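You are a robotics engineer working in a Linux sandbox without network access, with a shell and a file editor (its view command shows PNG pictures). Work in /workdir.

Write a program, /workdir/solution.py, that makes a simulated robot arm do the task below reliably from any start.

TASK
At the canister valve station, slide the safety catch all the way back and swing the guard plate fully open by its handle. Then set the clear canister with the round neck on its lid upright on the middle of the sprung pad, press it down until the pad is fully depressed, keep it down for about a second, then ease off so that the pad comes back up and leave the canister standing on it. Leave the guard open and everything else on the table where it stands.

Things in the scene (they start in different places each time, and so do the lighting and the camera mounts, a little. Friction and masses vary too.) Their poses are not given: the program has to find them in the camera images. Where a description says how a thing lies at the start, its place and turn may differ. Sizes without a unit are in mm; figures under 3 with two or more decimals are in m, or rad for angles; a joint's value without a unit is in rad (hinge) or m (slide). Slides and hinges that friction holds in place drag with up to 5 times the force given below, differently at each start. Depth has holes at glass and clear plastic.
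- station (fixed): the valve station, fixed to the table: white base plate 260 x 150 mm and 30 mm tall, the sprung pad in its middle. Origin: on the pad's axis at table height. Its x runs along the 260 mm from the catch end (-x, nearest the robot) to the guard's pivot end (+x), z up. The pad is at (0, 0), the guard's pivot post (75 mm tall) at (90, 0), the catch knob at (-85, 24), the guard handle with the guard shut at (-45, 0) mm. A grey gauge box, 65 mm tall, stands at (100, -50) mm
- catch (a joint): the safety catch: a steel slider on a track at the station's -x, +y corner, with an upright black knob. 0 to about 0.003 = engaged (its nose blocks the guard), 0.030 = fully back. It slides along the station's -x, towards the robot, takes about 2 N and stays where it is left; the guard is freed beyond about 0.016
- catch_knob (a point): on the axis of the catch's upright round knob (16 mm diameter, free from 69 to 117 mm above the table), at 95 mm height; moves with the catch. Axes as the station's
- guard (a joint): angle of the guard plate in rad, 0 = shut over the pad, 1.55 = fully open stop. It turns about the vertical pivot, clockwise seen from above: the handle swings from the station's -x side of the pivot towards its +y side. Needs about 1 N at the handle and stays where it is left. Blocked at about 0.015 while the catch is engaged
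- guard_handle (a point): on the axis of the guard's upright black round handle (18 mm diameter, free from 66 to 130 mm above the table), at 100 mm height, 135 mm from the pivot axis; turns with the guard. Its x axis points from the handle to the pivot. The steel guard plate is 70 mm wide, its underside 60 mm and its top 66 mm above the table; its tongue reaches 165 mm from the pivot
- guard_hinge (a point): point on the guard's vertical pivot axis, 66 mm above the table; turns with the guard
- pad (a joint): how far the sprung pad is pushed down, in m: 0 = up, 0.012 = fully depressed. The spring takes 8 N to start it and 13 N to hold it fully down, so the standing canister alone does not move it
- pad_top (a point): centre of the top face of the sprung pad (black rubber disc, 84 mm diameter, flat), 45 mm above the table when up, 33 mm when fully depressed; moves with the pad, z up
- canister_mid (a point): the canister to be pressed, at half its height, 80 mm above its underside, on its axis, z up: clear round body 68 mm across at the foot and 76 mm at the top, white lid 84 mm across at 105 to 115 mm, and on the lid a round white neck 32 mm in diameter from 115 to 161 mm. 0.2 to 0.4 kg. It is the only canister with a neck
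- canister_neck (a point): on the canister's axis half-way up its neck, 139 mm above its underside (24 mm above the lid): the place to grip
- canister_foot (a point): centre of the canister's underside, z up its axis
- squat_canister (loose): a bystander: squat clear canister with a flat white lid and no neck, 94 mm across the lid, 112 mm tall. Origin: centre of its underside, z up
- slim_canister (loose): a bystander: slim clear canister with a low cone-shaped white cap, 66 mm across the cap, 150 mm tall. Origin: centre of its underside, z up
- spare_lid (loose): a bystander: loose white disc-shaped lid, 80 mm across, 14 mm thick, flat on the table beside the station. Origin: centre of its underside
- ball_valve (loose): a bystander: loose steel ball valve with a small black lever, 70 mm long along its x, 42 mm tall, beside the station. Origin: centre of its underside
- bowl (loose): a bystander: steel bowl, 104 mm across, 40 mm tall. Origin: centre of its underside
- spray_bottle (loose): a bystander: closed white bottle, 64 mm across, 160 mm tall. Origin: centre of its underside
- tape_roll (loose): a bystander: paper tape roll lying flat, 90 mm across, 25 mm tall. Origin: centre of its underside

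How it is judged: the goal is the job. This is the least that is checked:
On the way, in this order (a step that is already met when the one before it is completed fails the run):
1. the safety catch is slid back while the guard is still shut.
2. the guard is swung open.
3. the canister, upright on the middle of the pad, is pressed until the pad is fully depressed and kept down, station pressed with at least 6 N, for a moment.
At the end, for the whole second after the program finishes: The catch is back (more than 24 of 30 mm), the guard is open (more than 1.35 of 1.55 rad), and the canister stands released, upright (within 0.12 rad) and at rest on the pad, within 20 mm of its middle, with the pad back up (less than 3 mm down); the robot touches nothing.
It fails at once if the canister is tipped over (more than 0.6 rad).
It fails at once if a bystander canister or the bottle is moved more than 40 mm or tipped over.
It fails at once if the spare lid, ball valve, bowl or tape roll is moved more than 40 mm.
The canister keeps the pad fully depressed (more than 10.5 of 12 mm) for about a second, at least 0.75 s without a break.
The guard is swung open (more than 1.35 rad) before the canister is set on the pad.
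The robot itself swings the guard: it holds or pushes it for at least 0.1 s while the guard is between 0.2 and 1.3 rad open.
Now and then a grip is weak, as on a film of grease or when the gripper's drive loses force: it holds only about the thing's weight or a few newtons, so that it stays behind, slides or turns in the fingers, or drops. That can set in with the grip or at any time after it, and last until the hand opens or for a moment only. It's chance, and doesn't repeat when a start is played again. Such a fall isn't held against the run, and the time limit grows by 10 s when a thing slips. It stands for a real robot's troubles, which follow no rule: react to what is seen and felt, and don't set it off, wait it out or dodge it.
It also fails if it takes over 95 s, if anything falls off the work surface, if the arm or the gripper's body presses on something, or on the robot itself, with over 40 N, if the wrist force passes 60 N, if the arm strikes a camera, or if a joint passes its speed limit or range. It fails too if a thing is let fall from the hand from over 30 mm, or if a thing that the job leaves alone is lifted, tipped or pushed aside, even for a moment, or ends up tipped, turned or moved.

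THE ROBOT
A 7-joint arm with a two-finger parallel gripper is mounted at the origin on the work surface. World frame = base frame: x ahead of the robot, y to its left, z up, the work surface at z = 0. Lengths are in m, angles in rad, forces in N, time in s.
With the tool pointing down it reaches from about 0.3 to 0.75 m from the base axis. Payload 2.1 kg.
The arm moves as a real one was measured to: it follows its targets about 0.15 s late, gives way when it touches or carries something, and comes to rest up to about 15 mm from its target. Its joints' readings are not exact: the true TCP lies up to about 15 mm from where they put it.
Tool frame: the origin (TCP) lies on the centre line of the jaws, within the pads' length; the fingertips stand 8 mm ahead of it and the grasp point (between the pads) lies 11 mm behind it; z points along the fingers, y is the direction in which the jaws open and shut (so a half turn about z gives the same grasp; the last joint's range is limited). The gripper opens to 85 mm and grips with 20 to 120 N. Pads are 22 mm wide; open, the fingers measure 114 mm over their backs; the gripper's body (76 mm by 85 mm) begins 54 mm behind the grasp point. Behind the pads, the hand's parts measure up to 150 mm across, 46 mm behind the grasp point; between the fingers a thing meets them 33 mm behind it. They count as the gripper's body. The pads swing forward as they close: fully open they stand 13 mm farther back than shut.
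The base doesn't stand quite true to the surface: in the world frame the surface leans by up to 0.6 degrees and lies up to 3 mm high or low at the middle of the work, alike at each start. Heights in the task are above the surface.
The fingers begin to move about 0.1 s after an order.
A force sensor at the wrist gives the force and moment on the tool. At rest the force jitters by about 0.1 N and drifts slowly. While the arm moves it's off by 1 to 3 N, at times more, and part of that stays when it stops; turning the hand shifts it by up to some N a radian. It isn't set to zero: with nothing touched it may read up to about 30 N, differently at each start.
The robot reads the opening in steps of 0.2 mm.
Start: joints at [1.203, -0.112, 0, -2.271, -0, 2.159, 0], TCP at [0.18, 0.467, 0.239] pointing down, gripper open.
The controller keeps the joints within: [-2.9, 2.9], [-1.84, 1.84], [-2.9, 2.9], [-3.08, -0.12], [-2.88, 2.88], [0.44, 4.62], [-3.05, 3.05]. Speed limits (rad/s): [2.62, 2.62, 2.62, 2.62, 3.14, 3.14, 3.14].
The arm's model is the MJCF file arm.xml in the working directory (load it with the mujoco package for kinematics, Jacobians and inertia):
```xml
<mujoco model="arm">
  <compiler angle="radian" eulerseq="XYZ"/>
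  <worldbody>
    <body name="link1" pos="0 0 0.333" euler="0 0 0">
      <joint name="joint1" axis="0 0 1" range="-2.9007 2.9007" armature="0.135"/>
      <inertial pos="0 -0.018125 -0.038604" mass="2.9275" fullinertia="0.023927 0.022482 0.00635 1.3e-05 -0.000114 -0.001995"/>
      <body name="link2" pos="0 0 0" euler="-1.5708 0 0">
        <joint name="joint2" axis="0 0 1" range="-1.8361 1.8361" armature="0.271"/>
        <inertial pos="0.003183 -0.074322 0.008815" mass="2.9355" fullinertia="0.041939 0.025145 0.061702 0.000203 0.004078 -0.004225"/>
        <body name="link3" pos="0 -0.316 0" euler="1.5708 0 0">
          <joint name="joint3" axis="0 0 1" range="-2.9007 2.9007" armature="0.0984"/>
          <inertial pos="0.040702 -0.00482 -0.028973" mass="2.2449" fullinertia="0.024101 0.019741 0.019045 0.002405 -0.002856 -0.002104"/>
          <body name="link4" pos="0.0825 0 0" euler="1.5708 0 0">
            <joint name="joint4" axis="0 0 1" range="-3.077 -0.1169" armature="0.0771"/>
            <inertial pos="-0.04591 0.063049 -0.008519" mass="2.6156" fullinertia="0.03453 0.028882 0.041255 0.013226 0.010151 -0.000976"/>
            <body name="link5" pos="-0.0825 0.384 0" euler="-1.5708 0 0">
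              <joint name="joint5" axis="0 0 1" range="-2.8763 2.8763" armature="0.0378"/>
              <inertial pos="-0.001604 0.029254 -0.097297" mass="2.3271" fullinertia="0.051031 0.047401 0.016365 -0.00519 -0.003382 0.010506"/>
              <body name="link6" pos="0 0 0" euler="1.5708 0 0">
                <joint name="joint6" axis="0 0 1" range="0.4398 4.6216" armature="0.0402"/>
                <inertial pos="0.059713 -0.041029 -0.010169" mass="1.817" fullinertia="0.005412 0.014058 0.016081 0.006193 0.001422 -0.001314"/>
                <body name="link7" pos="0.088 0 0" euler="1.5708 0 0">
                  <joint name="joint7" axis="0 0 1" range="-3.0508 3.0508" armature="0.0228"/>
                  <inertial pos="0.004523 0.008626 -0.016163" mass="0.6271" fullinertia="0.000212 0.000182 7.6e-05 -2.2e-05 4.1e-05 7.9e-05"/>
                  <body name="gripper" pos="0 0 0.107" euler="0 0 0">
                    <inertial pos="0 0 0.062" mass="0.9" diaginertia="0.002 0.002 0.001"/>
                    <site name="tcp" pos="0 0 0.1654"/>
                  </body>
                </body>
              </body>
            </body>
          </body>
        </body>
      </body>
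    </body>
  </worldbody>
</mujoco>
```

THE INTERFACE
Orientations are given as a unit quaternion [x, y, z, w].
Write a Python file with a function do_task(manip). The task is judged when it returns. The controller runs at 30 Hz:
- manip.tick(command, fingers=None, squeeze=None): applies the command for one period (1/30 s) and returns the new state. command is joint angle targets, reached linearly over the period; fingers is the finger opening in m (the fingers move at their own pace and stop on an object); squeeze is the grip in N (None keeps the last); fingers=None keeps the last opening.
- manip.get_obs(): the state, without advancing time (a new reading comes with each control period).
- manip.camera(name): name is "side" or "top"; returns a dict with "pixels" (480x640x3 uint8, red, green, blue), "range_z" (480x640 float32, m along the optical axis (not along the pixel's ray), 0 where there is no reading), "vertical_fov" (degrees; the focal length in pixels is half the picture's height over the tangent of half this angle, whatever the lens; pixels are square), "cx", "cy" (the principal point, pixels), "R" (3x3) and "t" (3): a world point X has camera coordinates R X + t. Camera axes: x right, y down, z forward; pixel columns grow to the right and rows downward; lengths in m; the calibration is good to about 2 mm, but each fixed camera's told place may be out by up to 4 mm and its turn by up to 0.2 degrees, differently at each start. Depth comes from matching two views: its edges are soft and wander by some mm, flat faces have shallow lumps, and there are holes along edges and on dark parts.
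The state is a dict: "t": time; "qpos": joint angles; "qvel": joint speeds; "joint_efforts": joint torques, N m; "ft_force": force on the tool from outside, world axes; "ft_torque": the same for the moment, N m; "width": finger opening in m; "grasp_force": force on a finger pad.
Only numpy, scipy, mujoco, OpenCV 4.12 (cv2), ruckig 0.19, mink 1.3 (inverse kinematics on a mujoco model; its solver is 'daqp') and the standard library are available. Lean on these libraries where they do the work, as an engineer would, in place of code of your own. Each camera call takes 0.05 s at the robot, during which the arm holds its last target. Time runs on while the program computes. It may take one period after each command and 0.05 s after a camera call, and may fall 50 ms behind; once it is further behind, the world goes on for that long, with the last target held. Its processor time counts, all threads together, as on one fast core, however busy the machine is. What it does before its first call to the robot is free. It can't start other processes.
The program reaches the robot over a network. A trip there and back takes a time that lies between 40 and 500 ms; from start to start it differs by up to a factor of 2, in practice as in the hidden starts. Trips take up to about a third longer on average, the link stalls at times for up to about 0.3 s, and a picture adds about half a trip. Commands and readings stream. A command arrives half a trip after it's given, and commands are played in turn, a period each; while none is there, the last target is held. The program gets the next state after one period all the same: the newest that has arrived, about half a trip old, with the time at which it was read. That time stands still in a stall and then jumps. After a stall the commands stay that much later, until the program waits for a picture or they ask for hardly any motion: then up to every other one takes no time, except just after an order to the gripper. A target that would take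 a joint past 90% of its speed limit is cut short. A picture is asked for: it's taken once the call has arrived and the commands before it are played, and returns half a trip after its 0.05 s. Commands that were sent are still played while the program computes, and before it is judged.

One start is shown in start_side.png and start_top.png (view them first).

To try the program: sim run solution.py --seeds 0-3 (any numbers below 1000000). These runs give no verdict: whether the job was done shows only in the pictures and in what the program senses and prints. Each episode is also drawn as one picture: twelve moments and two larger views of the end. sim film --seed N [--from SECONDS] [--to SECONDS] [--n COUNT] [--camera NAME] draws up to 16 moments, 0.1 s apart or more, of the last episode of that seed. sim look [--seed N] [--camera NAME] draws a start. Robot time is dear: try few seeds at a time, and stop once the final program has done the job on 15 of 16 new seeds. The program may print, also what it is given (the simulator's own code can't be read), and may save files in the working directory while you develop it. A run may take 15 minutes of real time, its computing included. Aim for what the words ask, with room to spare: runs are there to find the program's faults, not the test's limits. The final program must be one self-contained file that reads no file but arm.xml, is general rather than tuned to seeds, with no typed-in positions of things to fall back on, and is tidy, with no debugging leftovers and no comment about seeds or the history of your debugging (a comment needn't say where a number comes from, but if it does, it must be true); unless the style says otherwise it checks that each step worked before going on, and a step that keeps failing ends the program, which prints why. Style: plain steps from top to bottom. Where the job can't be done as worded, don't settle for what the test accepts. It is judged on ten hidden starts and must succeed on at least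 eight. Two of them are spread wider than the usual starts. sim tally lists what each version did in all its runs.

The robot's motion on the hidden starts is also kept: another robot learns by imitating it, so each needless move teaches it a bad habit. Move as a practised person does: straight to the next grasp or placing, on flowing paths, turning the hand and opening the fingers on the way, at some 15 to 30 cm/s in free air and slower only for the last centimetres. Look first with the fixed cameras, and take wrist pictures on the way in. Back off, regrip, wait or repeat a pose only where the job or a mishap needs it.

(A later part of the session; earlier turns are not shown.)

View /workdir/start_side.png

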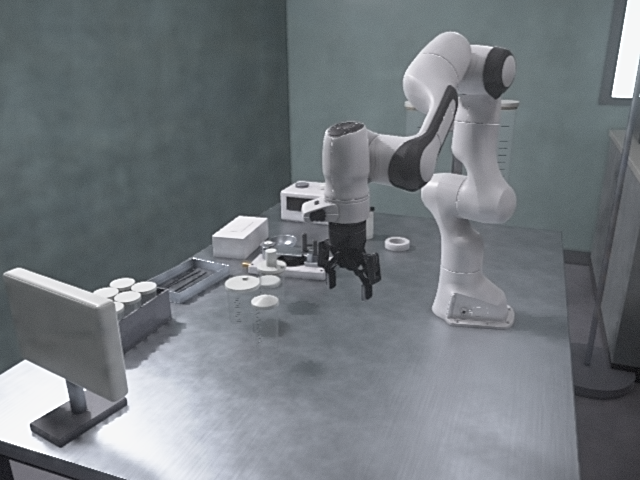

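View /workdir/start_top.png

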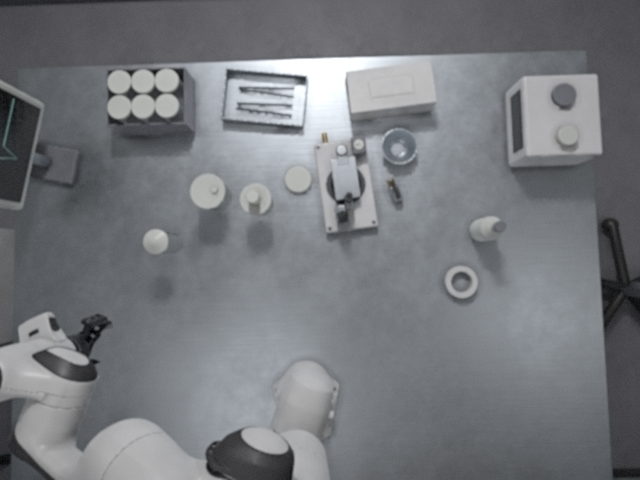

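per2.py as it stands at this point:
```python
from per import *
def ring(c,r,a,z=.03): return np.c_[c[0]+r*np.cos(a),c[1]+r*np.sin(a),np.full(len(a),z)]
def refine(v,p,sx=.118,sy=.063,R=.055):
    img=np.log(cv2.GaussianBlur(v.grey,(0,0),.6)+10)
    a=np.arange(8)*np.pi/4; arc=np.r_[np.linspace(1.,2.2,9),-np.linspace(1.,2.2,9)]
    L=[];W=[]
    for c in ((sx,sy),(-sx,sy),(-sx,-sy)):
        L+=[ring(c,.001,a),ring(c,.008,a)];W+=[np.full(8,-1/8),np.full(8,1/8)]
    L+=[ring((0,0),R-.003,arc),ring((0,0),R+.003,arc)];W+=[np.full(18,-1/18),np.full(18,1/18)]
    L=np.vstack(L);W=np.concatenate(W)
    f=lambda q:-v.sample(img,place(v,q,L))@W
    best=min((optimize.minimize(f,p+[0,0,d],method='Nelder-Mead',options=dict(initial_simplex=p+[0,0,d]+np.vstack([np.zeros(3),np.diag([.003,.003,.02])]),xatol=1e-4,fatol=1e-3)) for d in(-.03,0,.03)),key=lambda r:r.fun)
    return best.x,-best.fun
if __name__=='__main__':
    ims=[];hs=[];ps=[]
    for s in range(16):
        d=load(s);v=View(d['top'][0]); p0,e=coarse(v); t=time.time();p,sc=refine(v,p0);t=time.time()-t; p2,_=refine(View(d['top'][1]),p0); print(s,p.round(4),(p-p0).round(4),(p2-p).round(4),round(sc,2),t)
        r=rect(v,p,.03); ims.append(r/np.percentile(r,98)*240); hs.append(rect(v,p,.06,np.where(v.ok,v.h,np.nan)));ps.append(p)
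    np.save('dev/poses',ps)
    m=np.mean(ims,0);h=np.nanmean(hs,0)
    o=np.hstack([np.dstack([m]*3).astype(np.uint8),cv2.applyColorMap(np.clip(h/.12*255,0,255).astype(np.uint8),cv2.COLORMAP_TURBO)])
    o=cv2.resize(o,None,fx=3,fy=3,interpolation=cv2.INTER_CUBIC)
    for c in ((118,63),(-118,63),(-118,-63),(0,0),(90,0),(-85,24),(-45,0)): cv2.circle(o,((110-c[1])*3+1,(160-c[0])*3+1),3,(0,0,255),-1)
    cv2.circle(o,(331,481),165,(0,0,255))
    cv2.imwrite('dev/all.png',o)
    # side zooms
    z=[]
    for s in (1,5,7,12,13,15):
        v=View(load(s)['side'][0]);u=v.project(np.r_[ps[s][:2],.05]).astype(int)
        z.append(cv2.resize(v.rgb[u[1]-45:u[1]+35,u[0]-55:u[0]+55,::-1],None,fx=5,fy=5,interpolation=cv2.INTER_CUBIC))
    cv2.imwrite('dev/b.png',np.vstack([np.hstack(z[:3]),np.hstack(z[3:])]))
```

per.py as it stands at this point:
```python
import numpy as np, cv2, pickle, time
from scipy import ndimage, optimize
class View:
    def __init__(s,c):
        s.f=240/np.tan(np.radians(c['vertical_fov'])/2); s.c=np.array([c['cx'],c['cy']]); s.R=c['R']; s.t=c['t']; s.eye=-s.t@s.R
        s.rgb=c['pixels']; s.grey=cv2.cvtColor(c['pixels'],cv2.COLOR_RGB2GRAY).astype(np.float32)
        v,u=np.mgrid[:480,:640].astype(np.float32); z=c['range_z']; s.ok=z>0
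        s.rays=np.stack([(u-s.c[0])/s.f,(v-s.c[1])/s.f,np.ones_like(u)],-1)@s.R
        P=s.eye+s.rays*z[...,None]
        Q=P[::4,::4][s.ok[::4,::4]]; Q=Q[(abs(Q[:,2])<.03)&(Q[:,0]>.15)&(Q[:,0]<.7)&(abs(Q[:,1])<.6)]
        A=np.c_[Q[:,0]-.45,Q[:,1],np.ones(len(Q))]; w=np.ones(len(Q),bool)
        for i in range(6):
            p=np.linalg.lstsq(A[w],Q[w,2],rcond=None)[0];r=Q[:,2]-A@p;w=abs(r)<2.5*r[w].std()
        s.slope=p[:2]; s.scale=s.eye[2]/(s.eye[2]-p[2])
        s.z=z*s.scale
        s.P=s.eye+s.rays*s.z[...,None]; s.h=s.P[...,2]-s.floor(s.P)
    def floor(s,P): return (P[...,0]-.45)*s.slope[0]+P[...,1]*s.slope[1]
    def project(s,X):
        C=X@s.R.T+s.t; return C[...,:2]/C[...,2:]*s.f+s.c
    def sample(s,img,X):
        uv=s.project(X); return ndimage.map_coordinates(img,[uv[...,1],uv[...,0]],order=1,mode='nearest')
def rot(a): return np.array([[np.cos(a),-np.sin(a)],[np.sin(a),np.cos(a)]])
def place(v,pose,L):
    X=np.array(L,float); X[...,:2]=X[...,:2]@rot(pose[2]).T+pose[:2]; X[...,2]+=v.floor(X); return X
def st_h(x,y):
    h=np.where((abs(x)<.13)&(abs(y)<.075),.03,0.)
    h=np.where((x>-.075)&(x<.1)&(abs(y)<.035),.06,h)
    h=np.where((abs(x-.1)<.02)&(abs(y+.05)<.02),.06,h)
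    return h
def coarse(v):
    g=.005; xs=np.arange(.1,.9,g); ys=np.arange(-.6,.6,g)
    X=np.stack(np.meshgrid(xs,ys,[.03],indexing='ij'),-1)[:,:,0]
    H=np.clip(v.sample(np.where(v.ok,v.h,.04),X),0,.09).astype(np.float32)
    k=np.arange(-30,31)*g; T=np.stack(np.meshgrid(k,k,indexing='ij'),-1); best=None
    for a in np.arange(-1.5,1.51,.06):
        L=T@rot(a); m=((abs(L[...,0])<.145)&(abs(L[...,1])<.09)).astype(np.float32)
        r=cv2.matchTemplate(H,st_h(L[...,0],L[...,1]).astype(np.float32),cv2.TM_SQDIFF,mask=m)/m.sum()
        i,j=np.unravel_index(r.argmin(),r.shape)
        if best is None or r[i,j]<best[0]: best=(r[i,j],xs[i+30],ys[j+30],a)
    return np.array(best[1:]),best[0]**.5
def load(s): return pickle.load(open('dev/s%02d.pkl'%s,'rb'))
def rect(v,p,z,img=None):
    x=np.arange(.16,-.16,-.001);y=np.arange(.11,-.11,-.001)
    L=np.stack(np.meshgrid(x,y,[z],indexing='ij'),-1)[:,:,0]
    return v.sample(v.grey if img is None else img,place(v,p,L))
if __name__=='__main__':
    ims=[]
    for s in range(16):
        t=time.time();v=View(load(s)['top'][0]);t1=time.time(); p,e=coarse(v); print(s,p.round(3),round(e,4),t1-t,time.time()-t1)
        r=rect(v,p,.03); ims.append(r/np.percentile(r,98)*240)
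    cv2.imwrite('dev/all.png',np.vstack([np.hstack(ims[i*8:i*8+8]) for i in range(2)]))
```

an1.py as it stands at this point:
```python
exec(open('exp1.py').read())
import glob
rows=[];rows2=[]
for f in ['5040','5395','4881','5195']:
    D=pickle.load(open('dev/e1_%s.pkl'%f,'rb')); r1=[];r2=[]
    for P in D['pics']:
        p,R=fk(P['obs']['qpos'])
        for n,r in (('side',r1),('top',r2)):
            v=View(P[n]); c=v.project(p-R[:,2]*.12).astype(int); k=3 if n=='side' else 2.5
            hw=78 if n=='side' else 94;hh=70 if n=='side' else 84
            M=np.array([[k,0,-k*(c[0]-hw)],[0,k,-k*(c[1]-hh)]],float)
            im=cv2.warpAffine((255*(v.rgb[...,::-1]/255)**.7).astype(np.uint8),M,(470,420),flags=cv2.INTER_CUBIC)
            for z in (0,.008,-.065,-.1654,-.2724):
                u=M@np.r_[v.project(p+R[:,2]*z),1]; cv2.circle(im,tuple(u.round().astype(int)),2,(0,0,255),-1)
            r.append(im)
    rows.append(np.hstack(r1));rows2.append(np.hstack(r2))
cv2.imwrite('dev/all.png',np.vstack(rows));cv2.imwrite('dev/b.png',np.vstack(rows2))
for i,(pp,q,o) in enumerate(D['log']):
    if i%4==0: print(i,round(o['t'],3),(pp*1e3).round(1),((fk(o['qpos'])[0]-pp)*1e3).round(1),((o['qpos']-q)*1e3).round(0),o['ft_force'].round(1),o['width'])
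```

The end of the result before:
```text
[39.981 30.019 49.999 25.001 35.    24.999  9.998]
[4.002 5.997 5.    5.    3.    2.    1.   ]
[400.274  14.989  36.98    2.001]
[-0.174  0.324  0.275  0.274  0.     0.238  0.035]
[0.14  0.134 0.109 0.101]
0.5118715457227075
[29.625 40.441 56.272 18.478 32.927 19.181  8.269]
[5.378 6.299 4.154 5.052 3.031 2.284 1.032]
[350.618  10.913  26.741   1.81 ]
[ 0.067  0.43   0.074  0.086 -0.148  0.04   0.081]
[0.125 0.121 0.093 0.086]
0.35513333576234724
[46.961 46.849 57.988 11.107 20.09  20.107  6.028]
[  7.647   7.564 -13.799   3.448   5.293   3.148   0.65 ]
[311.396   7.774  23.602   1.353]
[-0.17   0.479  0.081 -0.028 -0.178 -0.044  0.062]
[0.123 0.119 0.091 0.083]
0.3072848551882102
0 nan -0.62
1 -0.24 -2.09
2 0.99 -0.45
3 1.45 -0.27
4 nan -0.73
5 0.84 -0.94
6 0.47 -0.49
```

```bash
cd /workdir; cat > solution.py <<'E'
"""Canister valve station: slide the catch back, swing the guard open, press the canister on the pad.

Places are kept in the frame in which the top camera sees the table. The hand is tied to that frame
by one look at the wrist's dark cap and by the feel of the knob and the handle between the jaws.
A hand pose is [x, y, z, yaw] of the TCP, pointing down; the jaws open at right angles to the yaw.
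"""
import cv2
import mink
import mujoco
import numpy as np
import ruckig
from scipy import ndimage, optimize

DT = 1 / 30
TRIES = 3
WORK_MIDDLE = np.array([0.45, 0.0])

# Station, in its own frame (m, rad).
PLATE_HALF, PLATE_TOP = np.array([0.130, 0.075]), 0.030
SCREWS = [(0.118, 0.063), (-0.118, 0.063), (-0.118, -0.063)]
PAD_RIM, PAD_TOP, PAD_STROKE = 0.055, 0.045, 0.012
KNOB, KNOB_WIDTH, KNOB_TOP, CATCH_STROKE = np.array([-0.085, 0.024]), 0.016, 0.117, 0.030
PIVOT, GUARD_TOP, GUARD_HALF, GUARD_STROKE = np.array([0.090, 0.0]), 0.066, 0.035, 1.55
HANDLE_ARM, HANDLE_WIDTH, HANDLE_TOP = 0.135, 0.018, 0.130

# Canister.
LID_RADIUS, LID_BOTTOM, LID_TOP, NECK_WIDTH, NECK_TOP = 0.042, 0.105, 0.115, 0.032, 0.161

# The dark, slanted cap on the wrist, in the frame of link 6.
CAP_CENTRE, CAP_RADIUS, CAP_SLANT = np.array([0.088, 0.069, 0.0]), 0.032, -0.22

# TCP heights, speeds and forces.
KNOB_GRIP, HANDLE_GRIP, NECK_GRIP = 0.095, 0.104, 0.137
LOOK_HEIGHT, TRAVEL_HEIGHT = 0.160, 0.205
FAST, NEAR, SLOW = 0.30, 0.15, 0.07
SQUEEZE, PRESS_FORCE, PRESS_TIME = 50.0, 19.0, 1.0


class Failure(Exception):
    """A step could not be done."""


def turn(angle):
    c, s = np.cos(angle), np.sin(angle)
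    return np.array([[c, -s], [s, c]])


def heading(angle):
    return np.stack([np.cos(angle), np.sin(angle)], -1)


def lifted(xy, height):
    """Points (..., 2) with a height added as their third coordinate."""
    xy = np.asarray(xy, float)
    return np.concatenate([xy, np.broadcast_to(height, xy.shape[:-1])[..., None]], -1)


def polish(cost, start, steps):
    """The minimum of cost near start, and its value."""
    simplex = start + np.vstack([np.zeros(len(start)), np.diag(steps)])
    fit = optimize.minimize(cost, start, method="Nelder-Mead",
                            options=dict(initial_simplex=simplex, xatol=1e-4, fatol=1e-3))
    return fit.x, fit.fun


# ---------------------------------------------------------------- seeing

class View:
    """One picture, with its depth turned into heights above the table."""

    def __init__(self, picture):
        self.R, self.t = picture["R"], picture["t"]
        self.eye = -self.t @ self.R
        self.centre = np.array([picture["cx"], picture["cy"]])
        depth = picture["range_z"]
        self.focal = depth.shape[0] / 2 / np.tan(np.radians(picture["vertical_fov"]) / 2)
        grey = cv2.cvtColor(picture["pixels"], cv2.COLOR_RGB2GRAY).astype(np.float32)
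        self.shade = np.log(cv2.GaussianBlur(grey, (0, 0), 0.6) + 10)
        self.valid = depth > 0

        rows, columns = np.indices(depth.shape)
        rays = lifted((np.stack([columns, rows], -1) - self.centre) / self.focal, 1.0) @ self.R
        reach = rays * depth[..., None]
        table = (self.eye + reach[::4, ::4])[self.valid[::4, ::4]]
        table = table[(np.abs(table - [*WORK_MIDDLE, 0]) < [0.28, 0.6, 0.03]).all(1)]
        basis, keep = lifted(table[:, :2] - WORK_MIDDLE, 1.0), slice(None)
        for _ in range(6):
            plane = np.linalg.lstsq(basis[keep], table[keep, 2], rcond=None)[0]
            misfit = table[:, 2] - basis @ plane
            keep = np.abs(misfit) < 2.5 * misfit[keep].std()
        self.slope = plane[:2]
        self.points = self.eye + reach * self.eye[2] / (self.eye[2] - plane[2])
        self.height = np.where(self.valid, self.points[..., 2] - self.floor(self.points[..., :2]), 0)

    def floor(self, xy):
        return (xy - WORK_MIDDLE) @ self.slope

    def above(self, xy, height):
        """World points at a height above the table."""
        return lifted(xy, self.floor(xy) + height)

    def sample(self, image, points, order=1):
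        """The image's values where the world points appear."""
        local = points @ self.R.T + self.t
        pixel = local[..., :2] / local[..., 2:] * self.focal + self.centre
        return ndimage.map_coordinates(image, [pixel[..., 1], pixel[..., 0]], order=order, mode="nearest")

    def heights_at(self, xy, height):
        """Heights seen in the direction of the given points; 0 in a hole."""
        return self.sample(self.height, self.above(xy, height), order=0)


class Station:
    def __init__(self, pose):
        self.origin, self.yaw = pose[:2], pose[2]

    def world(self, local):
        return np.asarray(local) @ turn(self.yaw).T + self.origin

    def local(self, xy):
        return (xy - self.origin) @ turn(self.yaw)

    def knob(self, travel):
        return self.world(KNOB - [travel, 0])

    def on_guard(self, angle, along=HANDLE_ARM, across=0.0):
        """A point of the guard, by default its handle."""
        return self.world(PIVOT + np.stack(np.broadcast_arrays(-along, across), -1) @ turn(-angle).T)


def find_station(view):
    """Match the station's relief in depth, then fit its screws and the pad's rim in the picture."""
    cell, half = 0.005, 30
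    grid = np.stack(np.meshgrid(np.arange(0.1, 0.95, cell), np.arange(-0.65, 0.65, cell), indexing="ij"), -1)
    relief = view.sample(np.where(view.valid, view.height, 0.04), view.above(grid, PLATE_TOP))
    relief = np.clip(relief, 0, 0.09).astype(np.float32)
    patch = (np.moveaxis(np.indices((2 * half + 1,) * 2), 0, -1) - half) * cell
    matches = []
    for yaw in np.arange(-1.2, 1.21, 0.06):
        local = patch @ turn(yaw)
        template = PLATE_TOP * (np.abs(local) < PLATE_HALF).all(-1)
        template[(np.abs(local - [0.012, 0]) < [0.088, GUARD_HALF]).all(-1)] = GUARD_TOP
        template[(np.abs(local - [0.100, -0.050]) < 0.02).all(-1)] = 0.065
        mask = (np.abs(local) < PLATE_HALF + 0.015).all(-1).astype(np.float32)
        misfit = cv2.matchTemplate(relief, template.astype(np.float32), cv2.TM_SQDIFF, mask=mask) / mask.sum()
        i, j = np.unravel_index(misfit.argmin(), misfit.shape)
        matches.append((misfit[i, j], *grid[i + half, j + half], yaw))
    misfit, *rough = min(matches)

    circle = heading(np.arange(8) * np.pi / 4)
    rim = heading(np.r_[np.linspace(1.0, 2.2, 8), -np.linspace(1.0, 2.2, 8)])
    dark = np.vstack([screw + 0.001 * circle for screw in SCREWS] + [(PAD_RIM - 0.003) * rim])
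    light = np.vstack([screw + 0.008 * circle for screw in SCREWS] + [(PAD_RIM + 0.003) * rim])

    def cost(pose):
        shades = view.sample(view.shade, view.above(Station(pose).world([dark, light]), PLATE_TOP))
        return (shades[0] - shades[1]).mean()

    fits = [polish(cost, np.add(rough, [0, 0, twist]), [0.003, 0.003, 0.02]) for twist in (-0.04, 0, 0.04)]
    pose, contrast = min(fits, key=lambda fit: fit[1])
    if misfit > 0.02 ** 2 or contrast > -0.15:
        raise Failure("the station is not to be seen")
    return Station(pose)


def find_canister(view):
    """The upright canister with a neck: (xy, height of what it stands on), or None."""
    smooth = cv2.medianBlur(view.height.astype(np.float32), 3)
    peaks = (smooth == cv2.dilate(smooth, np.ones((15, 15)))) & (smooth > 0.14) & (smooth < 0.22) & view.valid
    peaks &= np.linalg.norm(view.points[..., :2], axis=-1) < 0.85
    circle = heading(np.arange(32) * np.pi / 16)
    shifts = (np.indices((9, 9)).reshape(2, -1).T - 4) * 0.003
    matches = []
    for peak, top in zip(view.points[peaks][:, :2], smooth[peaks]):
        base = min((0, PLATE_TOP, PAD_TOP), key=lambda level: abs(level + NECK_TOP - top))
        away = (peak - view.eye[:2]) / view.eye[2]
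        unhidden = circle[circle @ away < 0.12]
        centres = (peak + shifts)[:, None]
        lid = view.heights_at(centres + 0.033 * unhidden, base + LID_TOP) - base
        neck = view.heights_at(centres + 0.006 * circle, base + NECK_TOP) - base
        around = view.heights_at(centres + 0.054 * circle, base + LID_TOP) - base
        misfit = (np.minimum(np.abs(lid - LID_TOP), 0.03).mean(1) + np.minimum(np.abs(neck - NECK_TOP), 0.03).mean(1)
                  + 0.02 * (around > LID_TOP - 0.02).mean(1))
        matches.append((misfit.min(), *centres[misfit.argmin(), 0], base))
    if not matches or min(matches)[0] > 0.022:
        return None
    _, *rough, base = min(matches)

    # The lid's outline is its upper edge on the far side and its lower edge on the near side.
    level = base + np.where(circle @ (rough - view.eye[:2]) > 0, LID_TOP, LID_BOTTOM)
    bands = np.array([LID_RADIUS - 0.003, LID_RADIUS + 0.003])[:, None, None] * circle
    centres = rough + (np.indices((17, 17)).reshape(2, -1).T - 8) * 0.001
    shades = view.sample(view.shade, view.above(centres[:, None, None] + bands, level))
    contrast = np.sqrt(np.abs(shades[:, 0] - shades[:, 1])).mean(1)
    return centres[contrast.argmax()], base


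def find_cap(view, origin, axes):
    """How far the wrist's cap is seen from where the joint readings put it, or None."""
    centre = origin + axes @ CAP_CENTRE
    span = np.array([[1, CAP_SLANT, 0], [0, 0, 1]]) @ axes.T
    circle = heading(np.arange(40) * np.pi / 20) @ span
    bands = np.array([CAP_RADIUS - 0.002, CAP_RADIUS + 0.002])[:, None, None] * circle
    shift = np.zeros(3)
    for step in (0.002, 0.0004):
        shifts = shift + lifted((np.indices((21, 21)).reshape(2, -1).T - 10) * step, 0.0)
        shades = view.sample(view.shade, centre + shifts[:, None, None] + bands)
        contrast = (shades[:, 1] - shades[:, 0]).mean(1)
        shift = shifts[contrast.argmax()]
        face = centre + shift + np.vstack([0.3 * CAP_RADIUS * circle, 0.6 * CAP_RADIUS * circle])
        rise = np.median(view.sample(view.points[..., 2], face, order=0) - face[:, 2])
        if contrast.max() < 0.2 or abs(rise) > 0.025:
            return None
        shift = shift + rise * (view.eye - centre) / (view.eye - centre)[2]
    return shift


def read_catch(view, station):
    """The catch's travel, from the place of its dark slider on the light track."""
    travels = np.arange(0, CATCH_STROKE + 0.0005, 0.001)
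    across = np.linspace(-0.008, 0.008, 5)
    bands = np.array([[(along, y) for y in across] for along in (-0.016, -0.024)])
    places = station.world(KNOB + bands - (travels[:, None] * [1, 0])[:, None, None])
    shades = view.sample(view.shade, view.above(places, 0.062))
    return travels[(shades[:, 1] - shades[:, 0]).mean(1).argmax()]


def read_guard(view, station):
    """The guard's angle, from the place of its plate in depth."""
    angles = np.arange(0, GUARD_STROKE + 0.005, 0.01)
    along, across = np.meshgrid(np.linspace(0.04, 0.12, 17), np.linspace(-0.047, 0.047, 32))
    sign = np.where(np.abs(across) < GUARD_HALF, 1, -1)
    places = np.array([station.on_guard(angle, along, across) for angle in angles])
    on_plate = np.abs(view.heights_at(places, GUARD_TOP) - GUARD_TOP) < 0.012
    return angles[ndimage.uniform_filter1d((on_plate * sign).mean((1, 2)), 3).argmax()]


def find_obstacles(view, station, canister):
    """Points (x, y, height) that the canister must clear on its way to the pad, with the guard open."""
    xy, base = canister
    height = view.height.astype(np.float32)
    level = cv2.morphologyEx(height, cv2.MORPH_GRADIENT, np.ones((3, 3))) < 0.03
    seen = lifted(view.points[..., :2], height)[level & (height > PAD_TOP) & (height < 0.2)]
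    on_lid_plane = view.eye[:2] + (seen[:, :2] - view.eye[:2]) * (
        (view.eye[2] - base - LID_TOP) / (view.eye[2] - seen[:, 2:]))
    seen = seen[(np.linalg.norm(on_lid_plane - xy, axis=1) > LID_RADIUS + 0.012)
                & (np.abs(station.local(seen[:, :2])) > PLATE_HALF + 0.01).any(1)
                & (np.linalg.norm(seen[:, :2] - (xy + station.origin) / 2, axis=1) < 0.45)]
    posts = 0.009 * heading(np.arange(8) * np.pi / 4)
    return np.vstack([seen[::2],
                      lifted(station.knob(CATCH_STROKE) + posts, KNOB_TOP),
                      lifted(station.on_guard(GUARD_STROKE) + posts, HANDLE_TOP),
                      lifted(station.on_guard(GUARD_STROKE, np.linspace(0.02, 0.165, 12), -0.025), GUARD_TOP)])


def stands_on_pad(view, station):
    """Whether the side camera sees the lid and the neck at their heights over the pad."""
    radius = np.linalg.norm(view.points[..., :2] - station.origin, axis=-1)
    height = view.height - PAD_TOP
    lid = (radius < LID_RADIUS + 0.015) & (np.abs(height - LID_TOP) < 0.012)
    neck = (radius < NECK_WIDTH) & (height > LID_TOP + 0.018) & (height < NECK_TOP + 0.005)
    return lid.sum() > 40 and neck.sum() > 8


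# ---------------------------------------------------------------- moving

def progress(length, speed):
    """Share of a stretch covered at each period, from rest to rest."""
    goal, trajectory = ruckig.InputParameter(1), ruckig.Trajectory(1)
    length = max(length, 1e-4)
    goal.current_position, goal.target_position = [0.0], [length]
    goal.max_velocity, goal.max_acceleration, goal.max_jerk = [speed], [0.9], [6.0]
    ruckig.Ruckig(1).calculate(goal, trajectory)
    times = np.linspace(0, trajectory.duration, int(trajectory.duration / DT) + 2)[1:]
    return np.array([trajectory.at_time(time)[0][0] for time in times]) / length


class Arm:
    """The arm and gripper. It follows its targets like a damped spring with friction in the joints."""

    JOINT_SPRING, JOINT_DAMPER = np.diag([40, 30, 50, 25, 35, 25, 10]), np.diag([4, 6, 5, 5, 3, 2, 1])
    TOOL_SPRING, TOOL_DAMPER = np.diag([400] * 3 + [15] * 3), np.diag([37] * 3 + [2] * 3)
    FRICTION = np.array([0.6, 0.9, 0.7, 0.8, 0.5, 0.7, 0.4])
    TURN_RADIUS = 0.2  # a turn of the hand counts as this many metres per radian

    def __init__(self, manip):
        self.manip = manip
        self.model = mujoco.MjModel.from_xml_path("arm.xml")
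        self.plan, self.sensed = mink.Configuration(self.model), mujoco.MjData(self.model)
        self.reach = mink.FrameTask("tcp", "site", 1.0, 0.5, lm_damping=1e-4)
        self.elbow = mink.PostureTask(self.model, [0, 0, 0.02, 0, 0, 0, 0])
        self.elbow.set_target(np.zeros(7))
        # What sets the seen hand apart from the read one: seven joint offsets and a shift of the camera.
        self.errors, self.doubt = np.zeros(10), np.diag([0.004] * 7 + [0.002] * 3) ** 2
        self.push = np.zeros(3)
        self.speeds = np.zeros(7)
        self.observe(manip.get_obs())
        self.plan.update(self.state["qpos"])
        self.target = self.pose.copy()

    def jacobian(self, data, point, body="gripper"):
        result = np.zeros((6, 7))
        mujoco.mj_jac(self.model, data, result[:3], result[3:], point, self.model.body(body).id)
        return result

    def sensitivity(self, data, point=None, body="gripper"):
        """How the errors displace a point of the arm, by default the TCP."""
        point = data.site("tcp").xpos if point is None else point
        return np.hstack([self.jacobian(data, point, body)[:3], np.eye(3)])

    def observe(self, state):
        self.state, self.width, self.force = state, state["width"], state["ft_force"]
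        self.sensed.qpos[:] = state["qpos"]
        mujoco.mj_kinematics(self.model, self.sensed)
        mujoco.mj_comPos(self.model, self.sensed)
        tcp = self.sensed.site("tcp")
        self.pose = np.r_[tcp.xpos + self.sensitivity(self.sensed) @ self.errors, np.arctan2(tcp.xmat[3], tcp.xmat[0])]
        self.speed = np.linalg.norm(self.jacobian(self.sensed, tcp.xpos)[:3] @ state["qvel"])

    def learn(self, rows, surprise, noise):
        """Kalman update of the errors; the arm stays where it is."""
        gain = self.doubt @ rows.T @ np.linalg.inv(rows @ self.doubt @ rows.T + np.diag(noise) ** 2)
        self.errors += gain @ surprise
        self.doubt -= gain @ rows @ self.doubt
        self.target[:3] += self.sensitivity(self.plan.data) @ gain @ surprise
        self.observe(self.state)

    def look(self, camera="top"):
        picture = self.manip.camera(camera)
        self.observe(self.manip.get_obs())
        return View(picture)

    def locate_by_sight(self):
        """Find the hand by the cap on the wrist."""
        self.settle()
        for _ in range(TRIES):
            view, link = self.look(), self.sensed.body("link6")
            axes = link.xmat.reshape(3, 3)
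            shift = find_cap(view, link.xpos, axes)
            if shift is not None:
                rows = self.sensitivity(self.sensed, link.xpos + axes @ CAP_CENTRE, "link6")
                self.learn(rows, shift - rows @ self.errors, [0.001, 0.001, 0.0025])
                return
        raise Failure("the top camera does not show the wrist")

    def locate_by_touch(self, post):
        """The jaws are shut on a post whose place is known."""
        jaws = np.r_[heading(self.pose[3] + np.pi / 2), 0][None]
        self.learn(jaws @ self.sensitivity(self.sensed), jaws[:, :2] @ (post - self.pose[:2]), [0.002])

    def tick(self, target=None, fingers=None):
        """One period towards a hand pose, leading the arm by what damping, mass, friction and push take."""
        if target is not None:
            self.target = np.array(target)
        before, data = self.plan.q.copy(), self.plan.data
        place = self.target[:3] - self.sensitivity(data) @ self.errors
        self.reach.set_target(mink.SE3.from_rotation_and_translation(
            mink.SO3.from_z_radians(self.target[3]) @ mink.SO3.from_x_radians(np.pi), place))
        for _ in range(2):
            self.plan.integrate_inplace(mink.solve_ik(self.plan, [self.reach, self.elbow], 1.0, "daqp", 1e-6), 1.0)
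        speeds = (self.plan.q - before) / DT
        mujoco.mj_forward(self.model, data)
        inertial = np.zeros(7)
        mujoco.mj_mulM(self.model, data, inertial, np.clip((speeds - self.speeds) / DT, -5, 5))
        self.speeds = speeds
        tool = self.jacobian(data, data.site("tcp").xpos)
        torque = ((self.JOINT_DAMPER + tool.T @ self.TOOL_DAMPER @ tool) @ speeds + inertial
                  + self.FRICTION * np.tanh(speeds / 0.03) + tool[:3].T @ self.push)
        lead = np.linalg.solve(self.JOINT_SPRING + tool.T @ self.TOOL_SPRING @ tool, torque)
        self.observe(self.manip.tick(self.plan.q + lead, fingers, SQUEEZE))

    def move(self, *legs, fingers=None, stop=lambda: False):
        """Run legs (poses, speed, overlap) as one flowing motion; False if stop() cut it short.

        A leg leads through its poses and begins while the one before has `overlap` metres to go.
        """
        steps, last, left = np.zeros((0, 4)), self.target, np.zeros(0)
        for poses, speed, overlap in legs:
            poses = np.vstack([last, poses])
            hops = np.diff(poses, axis=0)
            way = np.r_[0, np.cumsum(np.maximum(np.linalg.norm(hops[:, :3], axis=1),
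                                                self.TURN_RADIUS * np.abs(hops[:, 3])))]
            done = np.r_[0, progress(way[-1], speed)] * way[-1]
            leg = np.diff(np.stack([np.interp(done, way, axis) for axis in poses.T], 1), axis=0)
            begin = len(steps) - np.count_nonzero(left < overlap)
            steps = np.vstack([steps, np.zeros((max(begin + len(leg) - len(steps), 0), 4))])
            steps[begin:begin + len(leg)] += leg
            last, left = poses[-1], way[-1] - done[:-1]
        for step in steps:
            self.tick(self.target + step, fingers)
            if stop():
                for share in (0.8, 0.6, 0.4, 0.2):
                    self.tick(self.target + share * step)
                return False
        return True

    def wait(self, done, limit, fingers=None):
        """Hold the pose until done() or for `limit` seconds."""
        for _ in range(round(limit / DT)):
            self.tick(fingers=fingers)
            if done():
                return True
        return False

    def settle(self):
        """Wait until the readings have caught up with the last command and show the arm at rest."""
        moments = []

        def at_rest():
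            moments.append(self.state["t"])
            return self.speed < 0.012 and moments[-1] - moments[0] > 0.1

        self.wait(at_rest, 1.0)

    def holds(self, width):
        return abs(self.width - width) < 0.005

    def grip(self, width):
        """Shut the jaws; True if they hold a thing of this width."""
        self.wait(lambda: self.width < width - 0.005 or (self.holds(width) and self.state["grasp_force"] > 10),
                  1.5, fingers=0.0)
        return self.holds(width)

    def release(self, opening):
        """Take the load off the hand while the fingers open, until they are clear of what they held."""
        clear = min(self.width + 0.012, opening - 0.002)
        push, start, end = self.push, self.target, np.r_[self.pose[:3], self.target[3]]
        for share in np.linspace(0, 1, 6)[1:]:
            self.push = (1 - share) * push
            self.tick(start + share * (end - start), opening if share > 0.5 else None)
        if not self.wait(lambda: self.width > clear, 1.5):
            raise Failure("the fingers do not open")


# ---------------------------------------------------------------- the steps

def hand(view, xy, height, yaw):
    """The hand pose at a height above the table."""
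    return np.r_[view.above(np.asarray(xy), height), yaw]


def travel(arm, view, xy, height, yaw):
    """Legs that rise above the things on the table, cross to xy and come down to a height."""
    up = np.r_[arm.target[:2], max(arm.target[2], view.floor(arm.target[:2]) + TRAVEL_HEIGHT), arm.target[3]]
    return [(up, FAST, 0), (hand(view, xy, TRAVEL_HEIGHT, yaw), FAST, 0.025),
            (hand(view, xy, height, yaw), NEAR, 0.03)]


def look_again(arm, view, place):
    """After a mishap: let go, swing the arm out of the top camera's sight of a place, and look."""
    arm.release(0.07)
    bearing = np.arctan2(place[1], place[0])
    bearing += 0.65 if bearing < 0.15 else -0.8
    arm.move(*travel(arm, view, 0.42 * heading(bearing), TRAVEL_HEIGHT, arm.target[3])[:2])
    return arm.look()


def shove(arm, poses, speed, direction, force, width):
    """Drive a gripped post along its way and on against its stop; True if it is held there."""
    if not arm.move((poses, speed, 0), stop=lambda: not arm.holds(width)):
        return False
    for share in np.linspace(0, 1, 7)[1:]:
        arm.push = np.r_[share * force * direction, 0]
        arm.tick()
    arm.settle()
    return arm.holds(width)


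def slide_catch(arm, view, station):
    """Pinch the knob from above and draw it back against its stop."""
    yaw = station.yaw - 0.2  # keeps both fingers away from the guard's handle
    back, position = -heading(station.yaw), 0.0015
    for _ in range(TRIES):
        knob = station.knob(position)
        arm.move(*travel(arm, view, knob, LOOK_HEIGHT, yaw), fingers=0.055)
        arm.locate_by_sight()
        free = arm.force
        arm.move((hand(view, knob, KNOB_GRIP, yaw), NEAR, 0), stop=lambda: arm.force[2] - free[2] > 12)
        if arm.grip(KNOB_WIDTH):
            arm.locate_by_touch(knob)
            start, stroke = arm.pose[:2], CATCH_STROKE - position
            end = np.r_[start + stroke * back, arm.target[2:]]
            if shove(arm, end, SLOW, back, 14, KNOB_WIDTH) and abs((arm.pose[:2] - start) @ back - stroke) < 0.004:
                arm.release(0.07)
                return
        position = read_catch(look_again(arm, view, station.origin), station)
        print(f"The grip on the catch failed; the catch is {position * 1000:.0f} mm back.")
        if position > CATCH_STROKE - 0.0025:
            return
    raise Failure("the catch does not slide back")


def swing_guard(arm, view, station):
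    """Take the handle and turn with it about the pivot as far as the open stop."""
    pivot, angle = station.world(PIVOT), 0.0
    for _ in range(TRIES):
        handle, yaw = station.on_guard(angle), station.yaw - angle
        if arm.target[2] < LOOK_HEIGHT:  # still at the knob: the handle enters the open jaws from the side
            arm.move((hand(view, handle, HANDLE_GRIP, yaw), NEAR, 0))
        else:
            arm.move(*travel(arm, view, handle, HANDLE_GRIP, yaw), fingers=0.06)
        if arm.grip(HANDLE_WIDTH):
            arm.locate_by_touch(handle)
            spoke = arm.pose[:2] - pivot
            arc = [hand(view, pivot + turn(-swept) @ spoke, HANDLE_GRIP, yaw - swept)
                   for swept in np.linspace(0, GUARD_STROKE - angle, 60)[1:]]
            onward = heading(station.yaw + np.pi / 2 - GUARD_STROKE)
            held = shove(arm, arc, 0.25, onward, 8, HANDLE_WIDTH)
            if held and abs((station.on_guard(GUARD_STROKE) - arm.pose[:2]) @ onward) < 0.011:
                arm.release(0.055)
                return
        angle = read_guard(look_again(arm, view, station.origin), station)
        print(f"The grip on the guard failed; the guard is {angle:.2f} rad open.")
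        if angle > GUARD_STROKE - 0.06:
            return
    raise Failure("the guard does not swing open")


def choose_yaw(arm, xy, obstacles):
    """The yaw for gripping the neck: little turning, and the fingers clear of tall neighbours."""
    yaws = np.arctan2(xy[1], xy[0]) - np.linspace(-0.8, 2.3, 32)
    tall = obstacles[obstacles[:, 2] > LID_TOP + 0.005, :2] - xy
    fingers = heading(yaws + np.pi / 2)[:, None, None] * np.array([-0.055, 0.055])[:, None, None]
    room = np.linalg.norm(fingers - tall, axis=-1).min((1, 2))
    return yaws[np.argmax(np.minimum(room, 0.045) - 0.005 * np.abs(yaws - arm.target[3]))]


def choose_route(start, end, obstacles):
    """A short, low way for the canister: its points and the height of the foot along it."""
    share = np.linspace(0, 1, 40)[:, None]
    sideways = turn(np.pi / 2) @ (end - start)
    at_ends = np.minimum(*(np.linalg.norm(obstacles[:, :2] - point, axis=1) for point in (start, end)))
    room = np.minimum(LID_RADIUS + 0.025, at_ends - 0.003)
    routes = []
    for bow in np.linspace(-0.3, 0.3, 13):
        points = start + share * (end - start) + 4 * bow * share * (1 - share) * sideways
        distance = spatial.KDTree(points).query(obstacles[:, :2])[0]
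        foot = obstacles[distance < room, 2].max(initial=PAD_TOP) + 0.035
        length = np.linalg.norm(np.diff(points, axis=0), axis=1).sum()
        too_close = np.linalg.norm(points, axis=1).min() < 0.3
        routes.append((length + 2 * foot + too_close, points, foot))
    return min(routes, key=lambda route: route[0])[1:]


def press(arm, free):
    """Press the held canister down on the pad, keep it there and ease off; True if all that was felt."""
    push, since, pressed = 0.0, None, []
    for _ in range(round(6 / DT)):
        load = arm.force[2] - free[2]
        push = np.clip(push + DT * np.clip(3 * (PRESS_FORCE - load), -20, 40), 0, PRESS_FORCE + 16)
        arm.push = np.array([0, 0, -push])
        arm.tick()
        if not arm.holds(NECK_WIDTH):
            return False
        if load < PRESS_FORCE - 5:
            since = None
        elif since is None:
            since = arm.state["t"]
        elif arm.state["t"] - since > PRESS_TIME:
            break
    else:
        return False
    start, bottom = arm.target, arm.pose[2]
    end = np.r_[arm.pose[:2], bottom + PAD_STROKE, arm.target[3]]
    for share in progress(0.02, 0.05):
        arm.push = np.array([0, 0, (share - 1) * push])
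        arm.tick(start + share * (end - start))
    arm.settle()
    return arm.pose[2] - bottom > PAD_STROKE / 2


def press_canister(arm, view, station, canister):
    """Carry the canister by its neck to the pad, press it down and leave it standing there."""
    latest = view
    for _ in range(TRIES):
        xy, base = canister
        obstacles = find_obstacles(latest, station, canister)
        yaw = choose_yaw(arm, xy, obstacles)
        points, foot = choose_route(xy, station.origin, obstacles)
        approach = travel(arm, view, xy, base + NECK_GRIP, yaw, base)
        arm.move(*approach, fingers=0.07)
        free = arm.force
        if arm.grip(NECK_WIDTH):
            carry = [hand(view, point, foot + NECK_GRIP, yaw) for point in points]
            seat = hand(view, station.origin, PAD_TOP + NECK_GRIP, yaw)
            if (arm.move((carry[0], NEAR, 0), (carry[1:], 0.25, 0.025), (seat, SLOW, 0.02),
                         stop=lambda: not arm.holds(NECK_WIDTH)) and press(arm, free)):
                arm.release(0.07)
                arm.move((seat + [0, 0, 0.08, 0], FAST, 0))
                if stands_on_pad(arm.look("side"), station):
                    return
        print("The canister was not set down and pressed; looking for it.")
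        latest = look_again(arm, view, arm.pose[:2])
        canister = find_canister(latest)
        if canister is None:
            raise Failure("the canister no longer stands upright in sight")
    raise Failure("the canister cannot be pressed on the pad")


def do_task(manip):
    arm = Arm(manip)
    try:
        view = arm.look()
        station = find_station(view)
        canister = find_canister(view)
        if canister is None:
            raise Failure("the canister with the neck is not to be seen")
        slide_catch(arm, view, station)
        swing_guard(arm, view, station)
        press_canister(arm, view, station, canister)
        print("Done: catch back, guard open, canister pressed and standing on the pad.")
    except Failure as failure:
        print(f"Stopped: {failure}.")
E
python - <<'E'
s=open('solution.py').read()
s=s.replace("import ndimage, optimize","import ndimage, optimize, spatial").replace("base + NECK_GRIP, yaw, base)","base + NECK_GRIP, yaw)").replace("push, since, pressed = 0.0, None, []","push, since = 0.0, None")
open('solution.py','w').write(s)
E
cat > tp.py <<'E'
from solution import *
import pickle,time,solution
ims=[];big=[]
for s in range(16):
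    d=pickle.load(open('dev/s%02d.pkl'%s,'rb'));t=time.process_time();v=View(d['top'][0]);st=find_station(v);c=find_canister(v);t=time.process_time()-t
    c2=find_canister(View(d['top'][1]))
    t2=time.process_time();ob=find_obstacles(v,st,c);pts,foot=choose_route(c[0],st.origin,ob)
    class A: target=[0,0,0,st.yaw-1.55]
    y=choose_yaw(A,c[0],ob);t2=time.process_time()-t2
    print(s,st.origin.round(4),round(st.yaw,3),c[0].round(4),c[1],(c2[0]-c[0]).round(4),read_catch(v,st),read_guard(v,st),round(foot,3),round(y-A.target[3],2),len(ob),round(t,2),round(t2,3))
    g=(np.moveaxis(np.indices((240,240)),0,-1)-120)*-.0005
    im=np.exp(v.sample(v.shade,v.above(c[0]+g,.115)));im=np.dstack([np.clip((im-im.min())/np.ptp(im)*255,0,255).astype(np.uint8)]*3);cv2.circle(im,(120,120),84,(0,0,255));ims.append(im)
    m=np.zeros((260,470,3),np.uint8);P=lambda p:(int((.55-p[1])*500),int((.78-p[0])*500))
    for o in ob: cv2.circle(m,P(o),1,(0,int(o[2]*1500),255))
    for p in pts: cv2.circle(m,P(p),1,(255,255,255))
    for p in pts[[0,-1]]: cv2.circle(m,P(p),21,(0,255,0))
    cv2.line(m,P(c[0]+.055*heading(y+1.57)),P(c[0]-.055*heading(y+1.57)),(255,100,0),2)
    big.append(m)
cv2.imwrite('dev/all.png',np.vstack([np.hstack(ims[:8])[:,:1880],np.hstack(ims[8:])[:,:1880]]+[np.hstack(big[i*4:i*4+4]) for i in range(4)]))
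E
python tp.py
```

View /workdir/dev/all.png

```text
0 [ 0.504  -0.1404] -0.243 [0.5777 0.1926] 0 [-0.0001  0.0005] 0.002 0.0 0.08 0.02 2507 0.21 0.013
1 [ 0.5395 -0.02  ] 0.225 [0.4004 0.4487] 0 [0.0002 0.0008] 0.002 0.0 0.152 -0.03 1795 0.19 0.012
2 [ 0.4879 -0.2625] -0.206 [0.656  0.1858] 0 [0.0003 0.0003] 0.002 0.0 0.08 0.03 2665 0.18 0.014
3 [ 0.5194 -0.1854] 0.041 [0.5578 0.3601] 0 [-0.0009 -0.0004] 0.0 0.0 0.153 -0.02 2428 0.19 0.013
4 [ 0.5452 -0.1655] -0.212 [0.5797 0.1552] 0 [ 0.0001 -0.0005] 0.002 0.0 0.08 0.22 2563 0.18 0.013
5 [ 0.5734 -0.1378] -0.109 [0.3836 0.2369] 0 [-0.0003  0.0001] 0.0 0.02 0.08 0.01 1677 0.18 0.012
6 [ 0.5494 -0.1794] -0.061 [0.4165 0.4376] 0 [0.0003 0.001 ] 0.004 0.01 0.153 0.12 1772 0.18 0.012
7 [ 0.5741 -0.0574] -0.134 [0.6256 0.2862] 0 [0.0001 0.0005] 0.002 0.0 0.08 0.01 3089 0.19 0.016
8 [ 0.5443 -0.1316] 0.142 [0.3916 0.3276] 0 [-0.0003 -0.0007] 0.002 0.0 0.165 0.01 1508 0.18 0.012
9 [ 0.5372 -0.242 ] 0.134 [0.3925 0.4761] 0 [ 0.0001 -0.0005] 0.002 0.02 0.08 -0.0 1377 0.19 0.01
10 [ 0.5483 -0.1516] -0.179 [0.4274 0.1797] 0 [ 0.0004 -0.0002] 0.002 0.0 0.08 0.03 1875 0.18 0.011
11 [ 0.5314 -0.0846] -0.235 [0.5054 0.2134] 0 [-0.0001  0.0003] 0.001 0.03 0.08 -0.02 2174 0.18 0.011
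12 [0.5658 0.0504] -0.164 [0.6057 0.2899] 0 [-0.0002 -0.    ] 0.002 0.0 0.08 -0.04 2745 0.17 0.013
13 [ 0.5219 -0.0576] -0.12 [0.5039 0.2757] 0 [-0.0003 -0.0003] 0.002 0.0 0.101 -0.03 2106 0.17 0.011
14 [ 0.4621 -0.2179] 0.18 [0.5151 0.2341] 0 [-0.0002 -0.0001] 0.002 0.0 0.08 -0.0 2179 0.17 0.012
15 [ 0.5832 -0.1091] -0.225 [0.5522 0.2435] 0 [0.0002 0.0004] 0.007 0.0 0.08 -0.01 2759 0.17 0.014
```

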